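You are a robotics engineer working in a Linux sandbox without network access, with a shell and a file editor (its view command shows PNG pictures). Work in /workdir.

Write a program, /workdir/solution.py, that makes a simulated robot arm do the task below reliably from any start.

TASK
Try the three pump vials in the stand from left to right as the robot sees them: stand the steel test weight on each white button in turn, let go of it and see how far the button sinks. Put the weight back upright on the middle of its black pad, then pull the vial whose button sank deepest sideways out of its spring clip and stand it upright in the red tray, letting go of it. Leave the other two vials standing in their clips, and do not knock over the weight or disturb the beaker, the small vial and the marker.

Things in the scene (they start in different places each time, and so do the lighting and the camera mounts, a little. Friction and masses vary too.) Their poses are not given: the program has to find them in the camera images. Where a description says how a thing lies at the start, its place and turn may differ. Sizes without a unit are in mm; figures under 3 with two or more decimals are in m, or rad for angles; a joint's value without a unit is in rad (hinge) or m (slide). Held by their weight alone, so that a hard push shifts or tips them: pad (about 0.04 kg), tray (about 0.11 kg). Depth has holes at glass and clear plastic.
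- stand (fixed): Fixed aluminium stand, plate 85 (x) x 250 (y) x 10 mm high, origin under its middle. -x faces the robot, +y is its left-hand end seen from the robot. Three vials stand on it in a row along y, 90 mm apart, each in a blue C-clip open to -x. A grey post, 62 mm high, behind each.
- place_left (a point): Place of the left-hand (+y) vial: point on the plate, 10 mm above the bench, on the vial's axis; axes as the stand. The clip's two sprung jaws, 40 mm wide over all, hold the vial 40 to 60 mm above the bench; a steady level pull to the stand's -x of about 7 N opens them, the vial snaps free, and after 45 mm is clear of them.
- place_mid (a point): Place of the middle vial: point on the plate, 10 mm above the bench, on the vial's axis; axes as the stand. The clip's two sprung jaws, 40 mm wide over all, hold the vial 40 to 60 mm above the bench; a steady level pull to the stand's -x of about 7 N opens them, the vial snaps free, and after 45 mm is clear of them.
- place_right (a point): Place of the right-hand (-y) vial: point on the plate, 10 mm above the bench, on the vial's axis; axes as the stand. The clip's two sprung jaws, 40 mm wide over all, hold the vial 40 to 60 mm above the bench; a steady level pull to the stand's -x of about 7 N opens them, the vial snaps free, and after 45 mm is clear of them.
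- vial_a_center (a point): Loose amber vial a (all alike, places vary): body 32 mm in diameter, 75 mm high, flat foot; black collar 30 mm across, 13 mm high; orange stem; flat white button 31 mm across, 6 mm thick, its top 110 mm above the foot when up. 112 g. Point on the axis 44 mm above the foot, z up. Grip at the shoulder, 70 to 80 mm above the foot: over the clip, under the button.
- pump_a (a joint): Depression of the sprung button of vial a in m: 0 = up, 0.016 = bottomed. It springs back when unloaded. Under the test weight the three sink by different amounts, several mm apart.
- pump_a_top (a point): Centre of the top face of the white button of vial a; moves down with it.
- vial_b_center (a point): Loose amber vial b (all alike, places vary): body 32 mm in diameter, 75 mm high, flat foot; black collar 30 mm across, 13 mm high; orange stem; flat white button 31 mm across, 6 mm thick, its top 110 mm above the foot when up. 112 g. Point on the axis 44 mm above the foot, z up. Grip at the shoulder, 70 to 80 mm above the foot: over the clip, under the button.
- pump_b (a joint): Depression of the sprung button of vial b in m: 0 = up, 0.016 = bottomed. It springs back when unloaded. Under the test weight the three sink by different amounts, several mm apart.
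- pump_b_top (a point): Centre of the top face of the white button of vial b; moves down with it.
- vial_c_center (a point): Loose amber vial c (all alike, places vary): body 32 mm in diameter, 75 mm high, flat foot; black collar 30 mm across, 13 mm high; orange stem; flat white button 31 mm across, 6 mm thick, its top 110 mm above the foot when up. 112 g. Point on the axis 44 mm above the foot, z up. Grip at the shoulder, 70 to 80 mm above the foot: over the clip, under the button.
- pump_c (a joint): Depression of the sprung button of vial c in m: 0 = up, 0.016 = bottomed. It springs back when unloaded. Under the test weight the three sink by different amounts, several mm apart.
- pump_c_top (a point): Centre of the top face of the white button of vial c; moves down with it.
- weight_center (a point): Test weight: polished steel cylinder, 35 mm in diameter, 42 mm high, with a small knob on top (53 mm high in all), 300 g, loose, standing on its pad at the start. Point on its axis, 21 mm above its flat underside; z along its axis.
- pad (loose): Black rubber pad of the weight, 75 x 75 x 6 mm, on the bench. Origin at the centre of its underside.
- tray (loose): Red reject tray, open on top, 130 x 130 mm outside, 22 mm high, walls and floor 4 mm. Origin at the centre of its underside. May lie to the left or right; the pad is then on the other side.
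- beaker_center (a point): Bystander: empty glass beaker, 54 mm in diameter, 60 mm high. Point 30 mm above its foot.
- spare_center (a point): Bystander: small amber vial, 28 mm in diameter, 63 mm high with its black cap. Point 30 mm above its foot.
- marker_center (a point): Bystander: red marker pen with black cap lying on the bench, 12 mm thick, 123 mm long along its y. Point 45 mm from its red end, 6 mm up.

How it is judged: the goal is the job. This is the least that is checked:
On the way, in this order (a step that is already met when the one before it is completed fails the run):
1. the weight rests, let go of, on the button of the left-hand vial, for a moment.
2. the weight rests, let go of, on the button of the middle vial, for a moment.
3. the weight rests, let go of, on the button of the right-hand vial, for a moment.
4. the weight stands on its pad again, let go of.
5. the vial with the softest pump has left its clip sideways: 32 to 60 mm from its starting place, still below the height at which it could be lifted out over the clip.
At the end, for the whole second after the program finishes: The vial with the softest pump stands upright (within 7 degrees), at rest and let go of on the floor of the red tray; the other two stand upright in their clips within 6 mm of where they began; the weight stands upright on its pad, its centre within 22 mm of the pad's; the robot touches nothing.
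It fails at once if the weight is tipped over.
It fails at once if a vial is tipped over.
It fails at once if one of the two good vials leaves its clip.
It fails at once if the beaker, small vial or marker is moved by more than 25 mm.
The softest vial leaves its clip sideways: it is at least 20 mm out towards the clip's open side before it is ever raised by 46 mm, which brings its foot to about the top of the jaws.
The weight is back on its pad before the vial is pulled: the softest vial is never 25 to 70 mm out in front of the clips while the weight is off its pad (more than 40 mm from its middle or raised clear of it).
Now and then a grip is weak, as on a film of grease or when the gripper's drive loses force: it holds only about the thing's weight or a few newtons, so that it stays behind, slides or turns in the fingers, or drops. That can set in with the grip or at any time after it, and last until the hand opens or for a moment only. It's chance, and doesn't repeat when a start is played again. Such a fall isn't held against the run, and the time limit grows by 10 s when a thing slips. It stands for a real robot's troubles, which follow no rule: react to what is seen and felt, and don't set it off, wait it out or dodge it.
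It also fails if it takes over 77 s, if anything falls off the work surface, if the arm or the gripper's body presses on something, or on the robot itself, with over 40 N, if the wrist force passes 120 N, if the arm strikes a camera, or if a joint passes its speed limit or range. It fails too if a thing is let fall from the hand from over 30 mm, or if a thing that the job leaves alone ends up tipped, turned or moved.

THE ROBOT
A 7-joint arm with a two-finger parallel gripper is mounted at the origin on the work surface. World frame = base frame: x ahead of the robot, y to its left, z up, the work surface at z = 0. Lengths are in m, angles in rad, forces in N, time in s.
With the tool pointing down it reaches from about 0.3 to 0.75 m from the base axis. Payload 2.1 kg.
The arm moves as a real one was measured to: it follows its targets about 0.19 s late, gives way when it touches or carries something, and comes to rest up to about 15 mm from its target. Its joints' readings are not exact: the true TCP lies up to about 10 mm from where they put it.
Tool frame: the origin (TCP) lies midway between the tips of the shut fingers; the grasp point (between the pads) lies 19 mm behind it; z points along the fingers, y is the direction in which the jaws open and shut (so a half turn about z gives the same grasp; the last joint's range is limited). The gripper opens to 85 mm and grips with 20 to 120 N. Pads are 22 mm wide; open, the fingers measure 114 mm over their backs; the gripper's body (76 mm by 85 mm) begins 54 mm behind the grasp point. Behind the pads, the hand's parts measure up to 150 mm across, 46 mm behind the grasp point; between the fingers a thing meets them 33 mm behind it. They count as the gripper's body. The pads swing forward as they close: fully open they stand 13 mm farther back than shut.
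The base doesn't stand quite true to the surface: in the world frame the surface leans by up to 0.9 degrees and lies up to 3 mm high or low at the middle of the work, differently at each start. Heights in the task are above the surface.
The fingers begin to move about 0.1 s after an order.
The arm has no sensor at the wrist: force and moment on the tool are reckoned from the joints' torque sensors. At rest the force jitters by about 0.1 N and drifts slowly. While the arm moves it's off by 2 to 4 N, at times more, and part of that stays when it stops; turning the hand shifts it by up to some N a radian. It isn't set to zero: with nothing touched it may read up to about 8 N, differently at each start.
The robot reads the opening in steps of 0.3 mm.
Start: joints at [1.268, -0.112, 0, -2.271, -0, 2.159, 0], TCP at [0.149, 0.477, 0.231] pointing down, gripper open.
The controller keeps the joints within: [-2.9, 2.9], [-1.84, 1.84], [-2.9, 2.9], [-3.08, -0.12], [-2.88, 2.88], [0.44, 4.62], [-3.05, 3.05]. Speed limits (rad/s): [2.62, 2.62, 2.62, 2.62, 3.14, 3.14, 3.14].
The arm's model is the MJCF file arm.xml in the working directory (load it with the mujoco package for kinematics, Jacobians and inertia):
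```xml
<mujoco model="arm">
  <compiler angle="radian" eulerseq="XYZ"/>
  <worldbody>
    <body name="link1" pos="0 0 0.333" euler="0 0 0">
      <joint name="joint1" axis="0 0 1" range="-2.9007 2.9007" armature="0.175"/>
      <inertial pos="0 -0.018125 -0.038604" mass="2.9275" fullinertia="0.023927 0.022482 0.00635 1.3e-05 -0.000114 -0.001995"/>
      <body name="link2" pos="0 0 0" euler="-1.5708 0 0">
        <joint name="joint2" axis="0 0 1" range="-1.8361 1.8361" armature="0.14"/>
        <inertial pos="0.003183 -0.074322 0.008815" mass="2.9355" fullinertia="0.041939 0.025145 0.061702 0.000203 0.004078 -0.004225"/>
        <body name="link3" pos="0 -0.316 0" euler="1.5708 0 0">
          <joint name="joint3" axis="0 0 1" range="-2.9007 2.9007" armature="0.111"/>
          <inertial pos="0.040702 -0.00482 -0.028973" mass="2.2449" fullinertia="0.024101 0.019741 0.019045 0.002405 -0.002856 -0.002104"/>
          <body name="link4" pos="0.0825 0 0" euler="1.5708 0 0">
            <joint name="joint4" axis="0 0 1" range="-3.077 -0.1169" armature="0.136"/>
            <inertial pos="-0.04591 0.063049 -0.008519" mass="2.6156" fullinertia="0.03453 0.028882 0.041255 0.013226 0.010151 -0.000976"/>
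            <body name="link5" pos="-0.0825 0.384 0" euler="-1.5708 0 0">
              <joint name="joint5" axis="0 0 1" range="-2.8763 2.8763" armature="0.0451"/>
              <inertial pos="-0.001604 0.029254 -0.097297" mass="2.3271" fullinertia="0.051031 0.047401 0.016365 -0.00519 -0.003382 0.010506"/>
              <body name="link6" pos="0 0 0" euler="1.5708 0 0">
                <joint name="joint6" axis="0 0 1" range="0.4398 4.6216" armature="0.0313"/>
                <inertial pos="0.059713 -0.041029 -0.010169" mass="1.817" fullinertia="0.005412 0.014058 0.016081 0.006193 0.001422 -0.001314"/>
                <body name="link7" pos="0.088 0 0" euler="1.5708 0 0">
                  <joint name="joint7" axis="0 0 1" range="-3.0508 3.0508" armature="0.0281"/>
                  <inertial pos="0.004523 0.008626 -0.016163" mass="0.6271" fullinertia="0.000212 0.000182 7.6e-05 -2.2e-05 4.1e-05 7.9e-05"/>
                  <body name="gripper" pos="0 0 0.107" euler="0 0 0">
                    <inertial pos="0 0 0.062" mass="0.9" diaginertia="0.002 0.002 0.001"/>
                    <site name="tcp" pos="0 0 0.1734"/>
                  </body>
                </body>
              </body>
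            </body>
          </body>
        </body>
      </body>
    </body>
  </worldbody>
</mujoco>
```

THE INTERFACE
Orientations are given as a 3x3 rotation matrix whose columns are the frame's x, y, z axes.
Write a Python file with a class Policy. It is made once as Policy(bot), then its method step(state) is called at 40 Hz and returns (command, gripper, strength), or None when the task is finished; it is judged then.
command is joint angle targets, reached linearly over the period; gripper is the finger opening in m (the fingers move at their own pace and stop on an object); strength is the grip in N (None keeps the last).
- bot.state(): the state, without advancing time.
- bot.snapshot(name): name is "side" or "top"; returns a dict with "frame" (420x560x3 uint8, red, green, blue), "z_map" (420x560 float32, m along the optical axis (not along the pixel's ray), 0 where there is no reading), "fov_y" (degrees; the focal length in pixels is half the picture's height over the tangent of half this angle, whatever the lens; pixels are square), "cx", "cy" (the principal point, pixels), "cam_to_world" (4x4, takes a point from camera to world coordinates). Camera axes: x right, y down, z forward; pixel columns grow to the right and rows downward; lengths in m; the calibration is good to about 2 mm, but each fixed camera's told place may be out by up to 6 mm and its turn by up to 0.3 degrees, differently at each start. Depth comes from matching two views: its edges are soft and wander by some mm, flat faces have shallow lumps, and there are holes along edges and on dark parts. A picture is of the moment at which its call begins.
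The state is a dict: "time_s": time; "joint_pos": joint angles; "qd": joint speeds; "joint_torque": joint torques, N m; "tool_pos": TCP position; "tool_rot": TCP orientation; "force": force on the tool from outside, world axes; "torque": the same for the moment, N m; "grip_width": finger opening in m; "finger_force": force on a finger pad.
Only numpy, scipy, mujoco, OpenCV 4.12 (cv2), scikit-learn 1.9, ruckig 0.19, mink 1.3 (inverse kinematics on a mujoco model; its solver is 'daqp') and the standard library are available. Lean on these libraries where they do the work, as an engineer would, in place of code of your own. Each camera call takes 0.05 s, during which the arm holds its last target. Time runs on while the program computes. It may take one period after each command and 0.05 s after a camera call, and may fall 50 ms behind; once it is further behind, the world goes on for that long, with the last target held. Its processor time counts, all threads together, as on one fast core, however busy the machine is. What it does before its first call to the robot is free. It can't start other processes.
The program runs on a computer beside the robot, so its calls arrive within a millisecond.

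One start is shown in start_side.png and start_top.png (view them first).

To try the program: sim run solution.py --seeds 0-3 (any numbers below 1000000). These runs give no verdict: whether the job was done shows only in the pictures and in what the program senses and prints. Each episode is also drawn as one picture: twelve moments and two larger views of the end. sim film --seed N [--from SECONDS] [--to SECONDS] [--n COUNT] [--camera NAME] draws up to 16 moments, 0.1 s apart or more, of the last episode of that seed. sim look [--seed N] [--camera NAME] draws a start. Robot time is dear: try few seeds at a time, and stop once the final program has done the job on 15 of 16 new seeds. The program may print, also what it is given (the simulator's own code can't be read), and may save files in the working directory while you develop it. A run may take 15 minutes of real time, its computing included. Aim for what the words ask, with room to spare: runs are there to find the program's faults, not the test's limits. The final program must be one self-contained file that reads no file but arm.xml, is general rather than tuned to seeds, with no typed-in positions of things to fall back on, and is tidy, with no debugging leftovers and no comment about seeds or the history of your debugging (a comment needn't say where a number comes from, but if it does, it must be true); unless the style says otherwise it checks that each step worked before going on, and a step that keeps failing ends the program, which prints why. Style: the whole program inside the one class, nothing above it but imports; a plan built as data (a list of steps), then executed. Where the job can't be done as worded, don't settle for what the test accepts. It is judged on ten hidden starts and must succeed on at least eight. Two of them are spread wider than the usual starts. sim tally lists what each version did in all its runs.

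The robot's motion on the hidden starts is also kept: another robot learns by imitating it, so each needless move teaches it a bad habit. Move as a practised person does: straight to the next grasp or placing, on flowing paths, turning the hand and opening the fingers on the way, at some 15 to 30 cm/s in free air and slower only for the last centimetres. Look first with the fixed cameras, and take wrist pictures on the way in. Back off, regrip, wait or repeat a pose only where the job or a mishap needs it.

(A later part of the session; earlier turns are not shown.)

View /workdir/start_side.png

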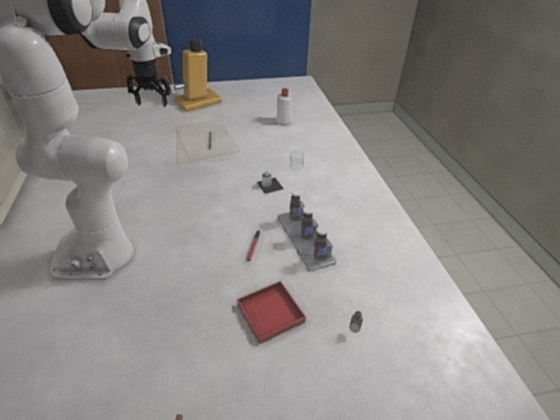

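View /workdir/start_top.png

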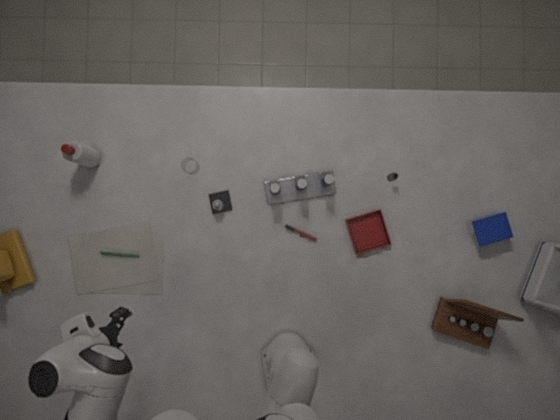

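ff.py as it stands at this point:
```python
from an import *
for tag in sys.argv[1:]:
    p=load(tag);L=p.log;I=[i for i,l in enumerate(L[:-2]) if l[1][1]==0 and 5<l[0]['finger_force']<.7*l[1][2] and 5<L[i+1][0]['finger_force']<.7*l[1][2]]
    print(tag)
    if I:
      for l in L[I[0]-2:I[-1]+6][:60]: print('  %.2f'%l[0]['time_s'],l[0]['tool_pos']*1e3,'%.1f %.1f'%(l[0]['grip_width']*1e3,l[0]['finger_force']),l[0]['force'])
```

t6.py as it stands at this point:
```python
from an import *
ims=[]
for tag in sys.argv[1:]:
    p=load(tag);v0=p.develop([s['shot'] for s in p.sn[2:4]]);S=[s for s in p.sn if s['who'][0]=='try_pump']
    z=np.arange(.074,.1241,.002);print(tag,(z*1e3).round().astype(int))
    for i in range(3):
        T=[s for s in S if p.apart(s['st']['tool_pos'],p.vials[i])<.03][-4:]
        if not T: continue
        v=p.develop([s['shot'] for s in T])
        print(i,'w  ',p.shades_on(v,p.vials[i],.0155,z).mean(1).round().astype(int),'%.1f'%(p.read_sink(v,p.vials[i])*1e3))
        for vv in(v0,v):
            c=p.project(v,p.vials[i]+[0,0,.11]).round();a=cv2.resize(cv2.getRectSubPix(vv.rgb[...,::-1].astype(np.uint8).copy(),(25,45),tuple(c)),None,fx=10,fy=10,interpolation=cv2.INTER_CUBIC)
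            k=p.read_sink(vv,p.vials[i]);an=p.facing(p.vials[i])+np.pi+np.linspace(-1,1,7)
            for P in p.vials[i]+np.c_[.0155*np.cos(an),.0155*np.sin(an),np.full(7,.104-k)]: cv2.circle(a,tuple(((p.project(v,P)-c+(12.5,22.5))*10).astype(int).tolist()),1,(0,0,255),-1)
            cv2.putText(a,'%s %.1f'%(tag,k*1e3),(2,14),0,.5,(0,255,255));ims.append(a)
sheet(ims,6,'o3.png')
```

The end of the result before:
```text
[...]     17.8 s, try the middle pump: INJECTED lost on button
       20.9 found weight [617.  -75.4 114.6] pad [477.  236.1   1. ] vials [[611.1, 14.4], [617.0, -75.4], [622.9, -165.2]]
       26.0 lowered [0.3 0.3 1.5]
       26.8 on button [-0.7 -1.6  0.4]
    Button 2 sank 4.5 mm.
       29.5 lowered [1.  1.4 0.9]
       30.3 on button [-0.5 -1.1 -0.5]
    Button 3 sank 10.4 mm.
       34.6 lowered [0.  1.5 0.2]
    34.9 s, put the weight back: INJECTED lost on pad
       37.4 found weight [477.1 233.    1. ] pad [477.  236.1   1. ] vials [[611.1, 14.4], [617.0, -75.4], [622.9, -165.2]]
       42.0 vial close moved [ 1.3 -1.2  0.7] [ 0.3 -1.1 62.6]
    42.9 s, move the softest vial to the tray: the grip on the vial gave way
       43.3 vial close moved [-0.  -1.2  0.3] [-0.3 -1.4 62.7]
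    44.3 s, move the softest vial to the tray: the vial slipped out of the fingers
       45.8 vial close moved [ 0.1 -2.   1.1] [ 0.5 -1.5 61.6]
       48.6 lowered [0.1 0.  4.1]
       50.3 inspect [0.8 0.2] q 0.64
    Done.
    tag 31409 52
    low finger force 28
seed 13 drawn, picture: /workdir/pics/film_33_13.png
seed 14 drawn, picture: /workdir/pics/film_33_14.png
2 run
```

```bash
cd /workdir; rm -f data/r*.pkl data/c*.pkl; cat solution.py devtail.py > dev.py; sim run dev.py --seeds 20-27 | tee log.txt | grep -v drawn; sim tally | tail -4
```

```text
seed 20: ran (28.36 s, 0.08 s of it while the program computed)
  peaks (forces smoothed over 0.04 s; joint_speed as a share of its limit): {'wrist_N': 11.56, 'joint_speed': 0.27}
  printed:
       6.6 lowered [0.6 1.5 2.6]
       7.4 on button [ 1.   2.4 -1. ]
    Button 1 sank 6.5 mm.
       10.2 lowered [0.4 1.5 1.7]
       11.1 on button [-0.7 -1.6  1.9]
    Button 2 sank 4.3 mm.
       13.4 lowered [0.2 1.3 0.9]
       14.3 on button [-0.  -0.1 -1.3]
    Button 3 sank 11.7 mm.
       17.7 load ahead 1.9 dz -5.5
       18.7 lowered [ 0.7 -0.1 -0.3]
       18.9 on pad [-0.2 -1.1 -1.4]
       22.8 vial close moved [-0.1 -3.5  0.8] [-0.7 -3.  62.7]
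       25.6 lowered [ 0.4 -0.8  0.7]
       26.9 inspect [1.2 0.6] q 0.59
    Done.
    tag 61405 30
seed 21: ran (29.62 s, 0.07 s of it while the program computed)
  peaks (forces smoothed over 0.04 s; joint_speed as a share of its limit): {'wrist_N': 10.7, 'joint_speed': 0.6}
  printed:
       6.7 load ahead -0.7 dz -5.5
       8.2 lowered [-0.2 -0.1  2.8]
       9.1 on button [ 0.4  0.9 -1.3]
    Button 1 sank 8.5 mm.
       11.8 lowered [-0.   1.9  0.7]
       12.7 on button [0.1 0.2 0.1]
    Button 2 sank 12.0 mm.
       16.1 lowered [0.5 0.9 2. ]
       16.9 on button [1.  1.9 1.8]
    Button 3 sank 4.7 mm.
       19.6 lowered [ 0.2 -0.2  1.1]
       19.9 on pad [-0.2 -0.6  0.1]
       23.1 vial close moved [-0.2 -4.5  0.9] [-0.5 -4.  62.7]
       26.9 lowered [ 1.  -0.2 -1.6]
       28.2 inspect [0.5 0.5] q 0.66
    Done.
    tag 70483 30
seed 22: ran (27.15 s, 0.1 s of it while the program computed)
  peaks (forces smoothed over 0.04 s; joint_speed as a share of its limit): {'wrist_N': 14.55, 'joint_speed': 0.28}
  printed:
       6.2 lowered [0.4 1.  1.7]
       7.0 on button [ 0.8  3.3 -3.1]
    Button 1 sank 12.6 mm.
       10.2 lowered [ 0.1 -0.7  0.4]
       11.0 on button [ 0.4  1.2 -0.7]
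    Button 2 sank 3.4 mm.
       13.8 lowered [-0.  -0.6  1.8]
       14.6 on button [-0.1 -0.2  0.8]
    Button 3 sank 6.9 mm.
       18.1 lowered [-0.2 -0.3  1.5]
       18.3 on pad [-0.1 -1.1 -0.3]
       21.3 vial close moved [ 2.3 -3.1  1.2] [ 1.8 -3.5 63. ]
       24.4 lowered [ 0.2 -0.5  2.2]
       25.7 inspect [ 0.9 -1.7] q 0.67
    Done.
    tag 86745 30
seed 23: ran (29.31 s, 0.08 s of it while the program computed)
  peaks (forces smoothed over 0.04 s; joint_speed as a share of its limit): {'wrist_N': 8.98, 'joint_speed': 0.55}
  printed:
       7.8 lowered [0.4 0.8 1. ]
       8.6 on button [0.  0.1 0.8]
    Button 1 sank 12.0 mm.
       12.1 lowered [0.3 1.6 0.6]
       13.0 on button [-1.  -2.8 -2.3]
    Button 2 sank 7.2 mm.
       16.3 lowered [0.7 1.1 2. ]
       17.1 on button [ 0.7  1.9 -2.5]
    Button 3 sank 4.2 mm.
       19.8 lowered [-0.8 -0.2  0.6]
       20.0 on pad [-0.  -0.1 -0.3]
       23.4 vial close moved [0.5 0.  0.5] [ 0.1  0.1 62.3]
       26.6 lowered [ 0.7 -0.1 -1.1]
       27.9 inspect [0.3 1.3] q 0.70
    Done.
    tag 48426 30
    low finger force 115
seed 24: ran (28.76 s, 0.13 s of it while the program computed)
  peaks (forces smoothed over 0.04 s; joint_speed as a share of its limit): {'wrist_N': 13.21, 'joint_speed': 0.35}
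  printed:
       3.9 load ahead -2.4 dz -6.4
       5.8 lowered [ 0.1 -0.5  3.6]
       6.7 on button [ 0.9  2.5 -0.2]
    Button 1 sank 5.7 mm.
       10.0 lowered [0.6 2.1 0.2]
       10.8 on button [0.1 0.2 2.3]
    Button 2 sank 12.8 mm.
       13.9 lowered [0.1 0.  0.4]
       14.8 on button [-0.  -0.1  1.6]
    Button 3 sank 8.5 mm.
       19.0 lowered [ 0.2  0.2 -1.8]
       19.2 on pad [ 0.   0.5 -2. ]
       22.7 vial close moved [ 1.6 -3.7  1.1] [ 0.8 -3.8 63. ]
       26.0 lowered [ 0.1  0.  -0.2]
       27.3 inspect [ 1.6 -0.7] q 0.72
    Done.
    tag 13302 30
seed 25: ran (27.92 s, 0.07 s of it while the program computed)
  peaks (forces smoothed over 0.04 s; joint_speed as a share of its limit): {'wrist_N': 15.27, 'joint_speed': 0.24}
  printed:
       6.4 lowered [0.7 0.9 2.3]
       7.2 on button [1.  4.3 0.2]
    Button 1 sank 7.2 mm.
       8.2 load ahead 2.1 dz -5.3
       10.1 lowered [ 0.4 -0.8  2.2]
       10.9 on button [0.1 0.3 1. ]
    Button 2 sank 4.6 mm.
       13.2 lowered [0.  0.1 0.6]
       14.1 on button [0.  0.1 0.3]
    Button 3 sank 12.0 mm.
       18.4 lowered [ 0.5  0.6 -0.3]
       18.6 on pad [-0.2 -2.4 -0.3]
       22.3 vial close moved [ 0.5 -3.   0.8] [-0.1 -2.7 62.7]
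       25.2 lowered [-0.6 -0.9  1.4]
       26.5 inspect [ 0.3 -0.1] q 0.80
    Done.
    tag 26389 30
seed 26: ran (28.72 s, 0.1 s of it while the program computed)
  peaks (forces smoothed over 0.04 s; joint_speed as a share of its limit): {'wrist_N': 11.43, 'joint_speed': 0.44}
  printed:
       6.8 load ahead -1.4 dz 5.6
       7.9 lowered [-0.2  0.5 -0.2]
       8.8 on button [-0.2 -0.4  1.4]
    Button 1 sank 11.4 mm.
       12.2 lowered [0.2 1.5 1.4]
       13.1 on button [0.1 0.2 0.4]
    Button 2 sank 6.6 mm.
       15.8 lowered [1.2 0.4 2.5]
       16.7 on button [ 1.   2.1 -0.5]
    Button 3 sank 3.4 mm.
       19.4 lowered [-0.8 -0.8  5.1]
       19.6 on pad [-1.  -2.8  1.5]
       23.1 vial close moved [ 0.4 -1.5  0.5] [-0.1 -1.4 62.3]
       26.0 lowered [ 0.3 -0.   0.6]
       27.3 inspect [-0.1  0.3] q 0.70
    Done.
    tag 70882 30
seed 27: ran (27.72 s, 0.07 s of it while the program computed)
  peaks (forces smoothed over 0.04 s; joint_speed as a share of its limit): {'wrist_N': 10.38, 'joint_speed': 0.36}
  printed:
       6.6 lowered [0.4 0.5 3.1]
       7.4 on button [ 0.5  1.2 -1.4]
    Button 1 sank 4.5 mm.
       9.7 lowered [-0.7  0.2 -0.1]
       10.5 on button [-0.6 -1.2  2.5]
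    Button 2 sank 7.3 mm.
       13.5 lowered [0.3 1.1 0.2]
       14.3 on button [0.1 0.1 4.5]
    Button 3 sank 12.5 mm.
       18.5 lowered [ 0.6 -1.2 -0.5]
       18.7 on pad [ 0.1  0.6 -5.6]
       22.2 vial close moved [ 0.1 -3.7  0.8] [-0.4 -3.3 62.7]
       25.0 lowered [-0.   0.  -0.1]
       26.3 inspect [0.1 0.1] q 0.63
    Done.
    tag 15839 30
8 run
version 7, dev.py: 4 runs, on seeds 12-15; peak wrist force 13 N, highest fall 1 mm, largest shift of a thing to be left alone 1 mm
version 8, devi.py: 2 runs, on seeds 13-14; peak wrist force 13 N, highest fall 15 mm, largest shift of a thing to be left alone 0 mm
version 9, dev.py: 8 runs, on seeds 20-27; peak wrist force 15 N, highest fall 2 mm, largest shift of a thing to be left alone 1 mm
The program as it stands hasn't run.
```

```bash
cd /workdir; sed -i 's/\[:60\]/[::5]/; s/<.7\*l\[1\]\[2\]/<45/g' ff.py; python ff.py 48426; python t6.py 61405 70483 86745 13302 >/dev/null
```

View /workdir/o3.png

```bash
cd /workdir; grep drawn log.txt; cp $(grep 'seed 23 drawn' log.txt | awk '{print $NF}') f.png
```

View /workdir/f.png

```text
48426
  11.16 [616.1 -34.7 157.9] 33.6 55.7 [-3.2  0.8 -2.3]
  11.28 [616.  -33.3 152.4] 33.9 40.5 [-4.2  0.9 -1.3]
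  11.41 [616.4 -32.  146. ] 33.9 40.4 [-3.   2.3 -2.8]
  11.53 [616.9 -29.9 140. ] 33.9 40.4 [-1.9  1.7 -2.4]
  11.66 [617.5 -28.3 137. ] 33.9 40.4 [-2.4  1.2 -2. ]
  11.78 [617.7 -28.3 136.9] 33.9 40.4 [-2.3  1.2 -1.9]
  11.91 [617.7 -28.4 136.9] 33.9 40.4 [-2.   1.5 -1.1]
  12.03 [617.7 -28.6 137. ] 33.9 40.4 [-1.9  1.6 -1.2]
  12.16 [617.7 -28.9 137. ] 33.9 40.4 [-1.9  1.8 -1.3]
  12.28 [617.7 -29.2 136.9] 39.9 0.0 [-2.4  1.6  0.4]
  12.41 [617.6 -29.6 136.9] 55.7 0.0 [-1.7  2.3 -0.1]
  12.53 [617.6 -29.7 136.8] 56.0 0.0 [-1.6  2.4 -0.3]
  12.66 [617.5 -29.7 136.6] 56.0 0.0 [-1.   2.3 -0.4]
  12.88 [617.4 -29.7 136.3] 56.0 0.0 [-1.6  2.7 -0.8]
  13.11 [617.4 -29.7 136.2] 56.0 0.0 [-1.7  2.9 -0.9]
  13.23 [617.4 -29.8 136.2] 56.0 0.0 [-1.3  2.7 -0.6]
  13.36 [617.2 -29.7 135.6] 56.0 0.0 [-2.5  1.7 -0.1]
  13.48 [617.1 -29.9 133.9] 56.0 0.0 [-3.4  0.5 -1.3]
  13.61 [617.2 -30.5 132.5] 56.0 0.0 [-3.   1.6 -2.1]
  13.73 [617.3 -31.3 132.1] 56.0 0.0 [-2.9  0.8 -2.4]
  13.86 [617.3 -31.8 132.1] 42.8 0.0 [-2.5  0.5 -1.7]
  13.98 [617.5 -31.8 132. ] 33.6 60.9 [-3.5 -0.5 -1.1]
  14.16 [617.4 -31.8 132. ] 33.6 60.9 [-3.5 -0.4 -0.8]
  14.28 [617.6 -31.8 132.6] 33.6 60.8 [-3.7 -0.2 -1.9]
  14.41 [617.5 -31.8 137.8] 33.6 60.8 [-3.   2.  -3.7]
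  14.53 [617.2 -31.8 146.7] 33.6 60.8 [-2.4  2.  -3.3]
  14.71 [616.6 -33.4 159.2] 33.6 60.8 [-1.8  3.9 -6.3]
  14.83 [612.2 -46.2 164.8] 33.6 60.8 [-1.3  5.1 -2.4]
  14.96 [601.7 -73.4 166.2] 33.6 60.8 [-2.9  2.1 -3. ]
  15.08 [ 591.7 -101.3  165.4] 33.6 60.8 [-3.4 -0.9 -3.2]
  15.21 [ 586.2 -116.   162.3] 33.6 60.8 [-2.8  1.3 -3.9]
  15.33 [ 584.2 -118.2  157.7] 33.6 60.8 [-3.9  3.1 -0.7]
  15.46 [ 584.2 -117.4  151.8] 33.6 60.8 [-2.5  3.  -1.5]
  15.58 [ 584.4 -117.   145.2] 33.6 60.8 [-3.7  1.8 -3.2]
  15.71 [ 584.6 -117.   139.3] 33.6 60.8 [-4.4  2.3 -2.7]
  15.83 [ 585.4 -117.1  137.7] 33.6 60.8 [-4.9  0.8 -2.4]
  15.96 [ 585.6 -117.   137.8] 33.6 60.8 [-4.3  0.4 -1.6]
  16.08 [ 585.7 -116.4  137.8] 33.6 60.9 [-2.5  0.7 -2.6]
  16.21 [ 585.9 -115.7  137.8] 33.6 60.9 [-2.3  0.3 -1.7]
  16.33 [ 586.  -115.3  137.8] 33.6 60.9 [-2.1  0.1 -1.9]
  16.46 [ 586.  -115.2  137.6] 39.3 0.0 [-1.8  0.9 -1.1]
  16.58 [ 585.8 -114.9  137. ] 55.7 0.0 [-2.2  0.6 -1.5]
  16.71 [ 585.5 -114.5  135.8] 56.0 0.0 [-2.8  1.2 -2.2]
  16.83 [ 585.2 -114.4  134.8] 56.0 0.0 [-1.8  1.  -1.2]
  17.06 [ 585.  -114.4  134.4] 56.0 0.0 [-1.9  1.5 -0.9]
  17.28 [ 585.  -114.4  134.4] 56.0 0.0 [-1.9  1.6 -0.7]
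  17.41 [ 585.  -114.4  134.4] 50.2 0.0 [-1.9  1.3 -0.9]
  17.53 [ 585.4 -114.5  134.4] 33.6 61.1 [-1.4  2.  -0.4]
  17.71 [ 585.4 -114.5  134.3] 33.6 61.0 [-1.7  1.9  0.1]
  17.83 [ 585.5 -114.5  134.5] 33.6 60.7 [-1.8  1.9  0.1]
  17.96 [ 585.9 -114.6  138. ] 33.6 60.4 [-3.   1.7 -3.2]
  18.08 [ 585.2 -114.6  145.6] 33.9 41.7 [-4.3  0.9 -2.6]
  18.26 [ 584.6 -117.3  158.3] 33.9 41.6 [-2.2  4.9 -3.5]
  18.38 [ 580.8 -130.6  163.6] 33.9 41.6 [-2.8  3.7 -1.6]
  18.51 [ 572.2 -157.3  161.6] 33.9 41.6 [-3.8  2.6 -2.2]
  18.63 [ 563.1 -185.5  148.3] 33.9 41.6 [-1.4  0.6 -3. ]
  18.76 [ 556.1 -208.5  124.5] 33.9 41.6 [-1.3  0.7 -2.2]
  18.93 [ 548.5 -232.7   86.2] 33.9 41.6 [-2.4  1.3 -2.7]
  19.06 [ 544.9 -245.    63.3] 33.9 41.6 [-2.1  0.8 -3.2]
  19.18 [ 541.8 -250.7   49.3] 33.9 41.6 [-1.9 -0.2 -3.8]
  19.31 [ 540.7 -251.7   42.4] 33.9 41.6 [-2.8  1.  -2.1]
  19.43 [ 540.7 -251.7   37.1] 33.9 41.6 [-4.   1.4 -2.8]
  19.56 [ 541.  -251.5   31.7] 33.9 41.6 [-2.   1.  -3.5]
  19.68 [ 541.3 -251.3   26.3] 33.9 41.6 [-1.   1.1 -2.6]
  19.81 [ 541.3 -251.2   24.6] 33.9 40.7 [-4.3  2.1  2.4]
```

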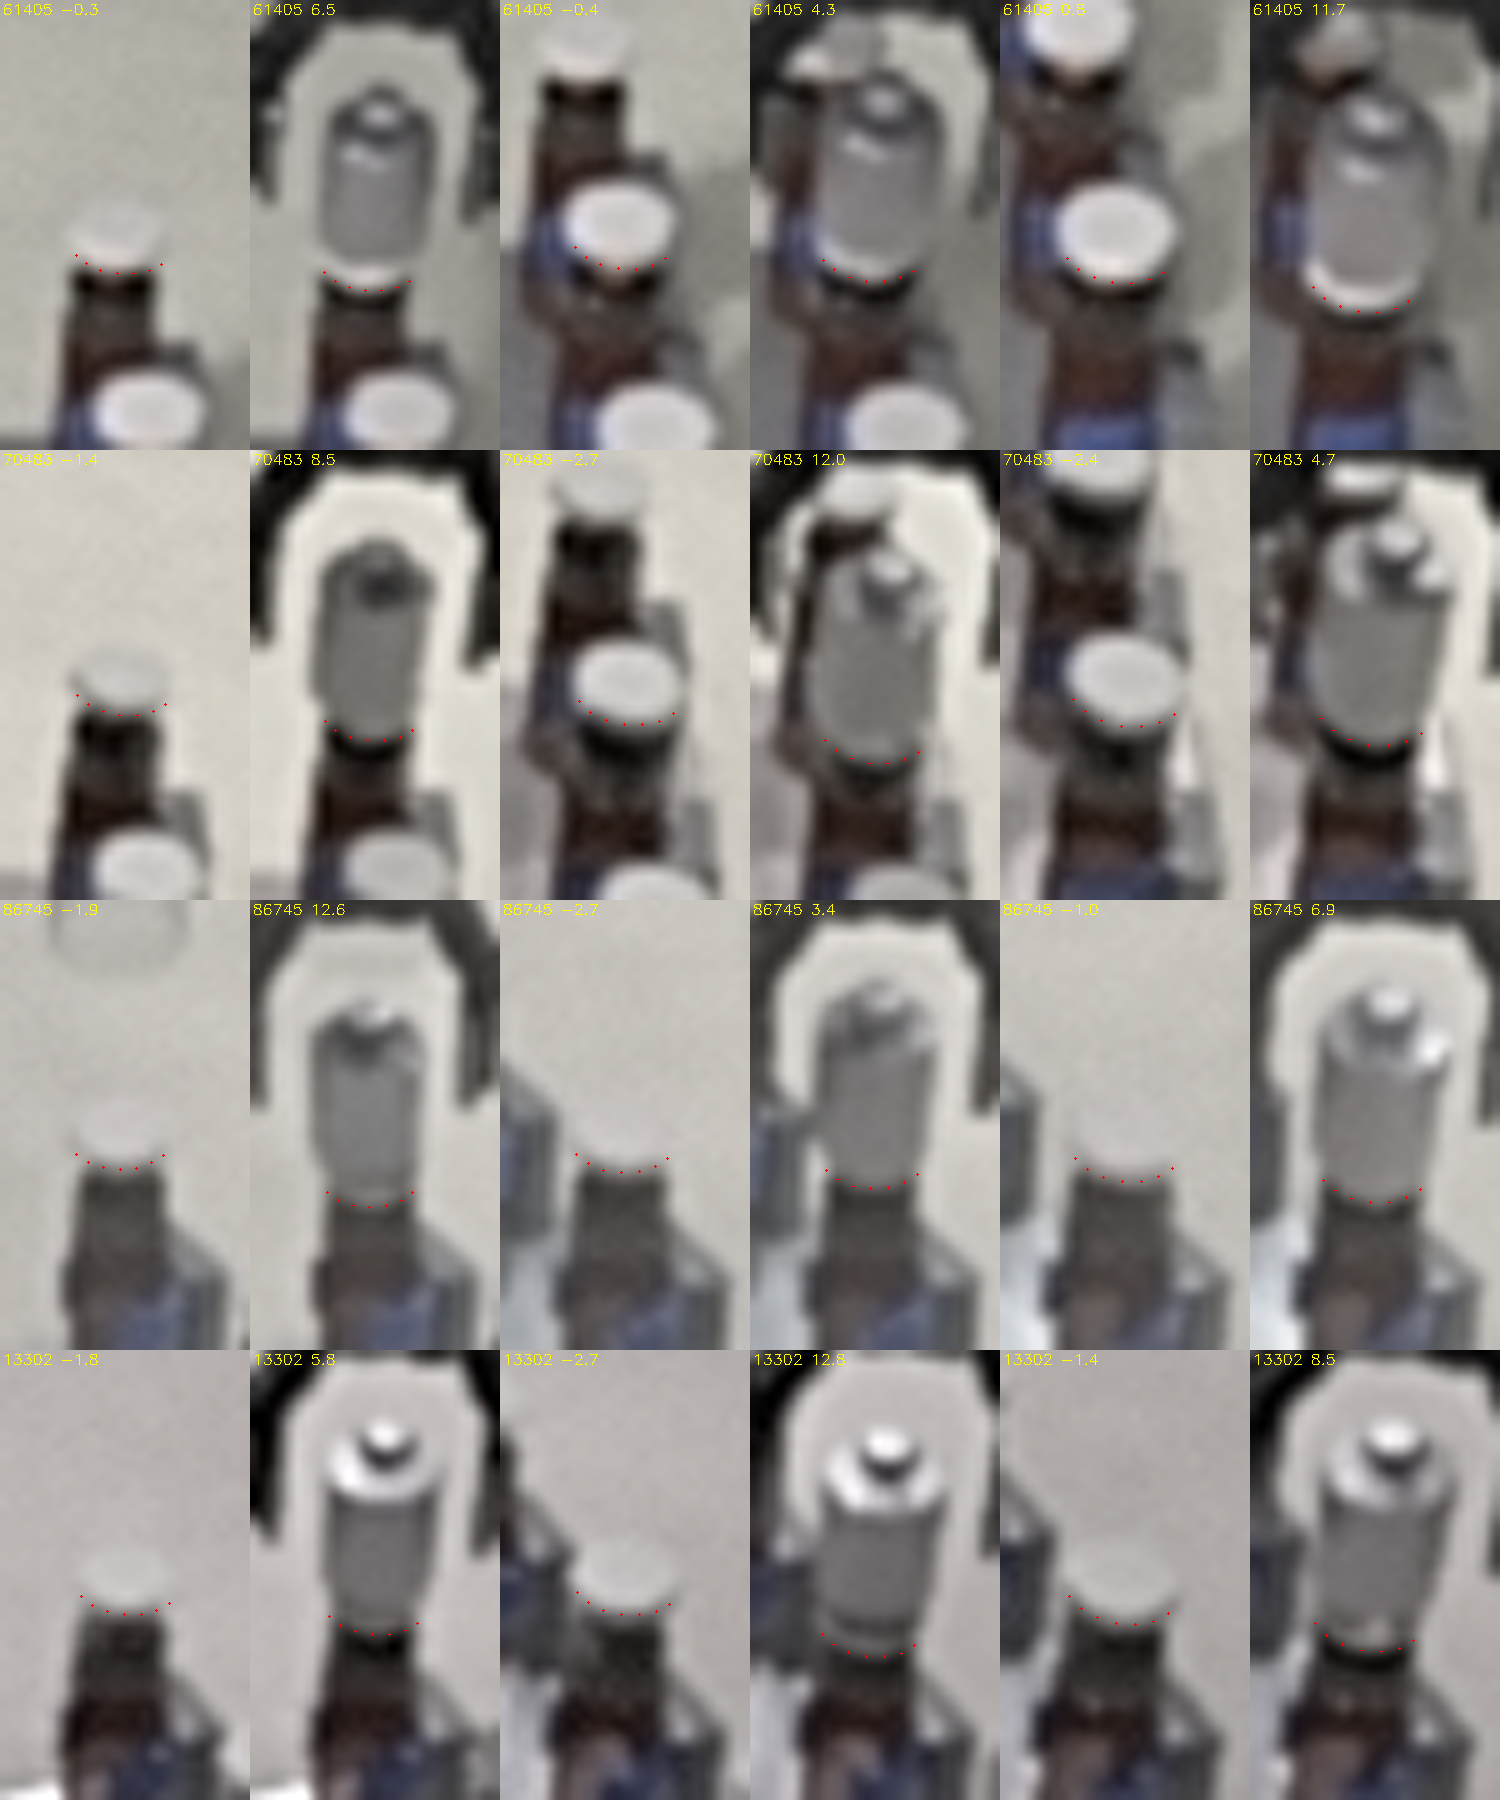

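```text
seed 20 drawn, picture: /workdir/pics/film_41_20.png
seed 21 drawn, picture: /workdir/pics/film_41_21.png
seed 22 drawn, picture: /workdir/pics/film_41_22.png
seed 23 drawn, picture: /workdir/pics/film_41_23.png
seed 24 drawn, picture: /workdir/pics/film_41_24.png
seed 25 drawn, picture: /workdir/pics/film_41_25.png
seed 26 drawn, picture: /workdir/pics/film_41_26.png
seed 27 drawn, picture: /workdir/pics/film_41_27.png
```

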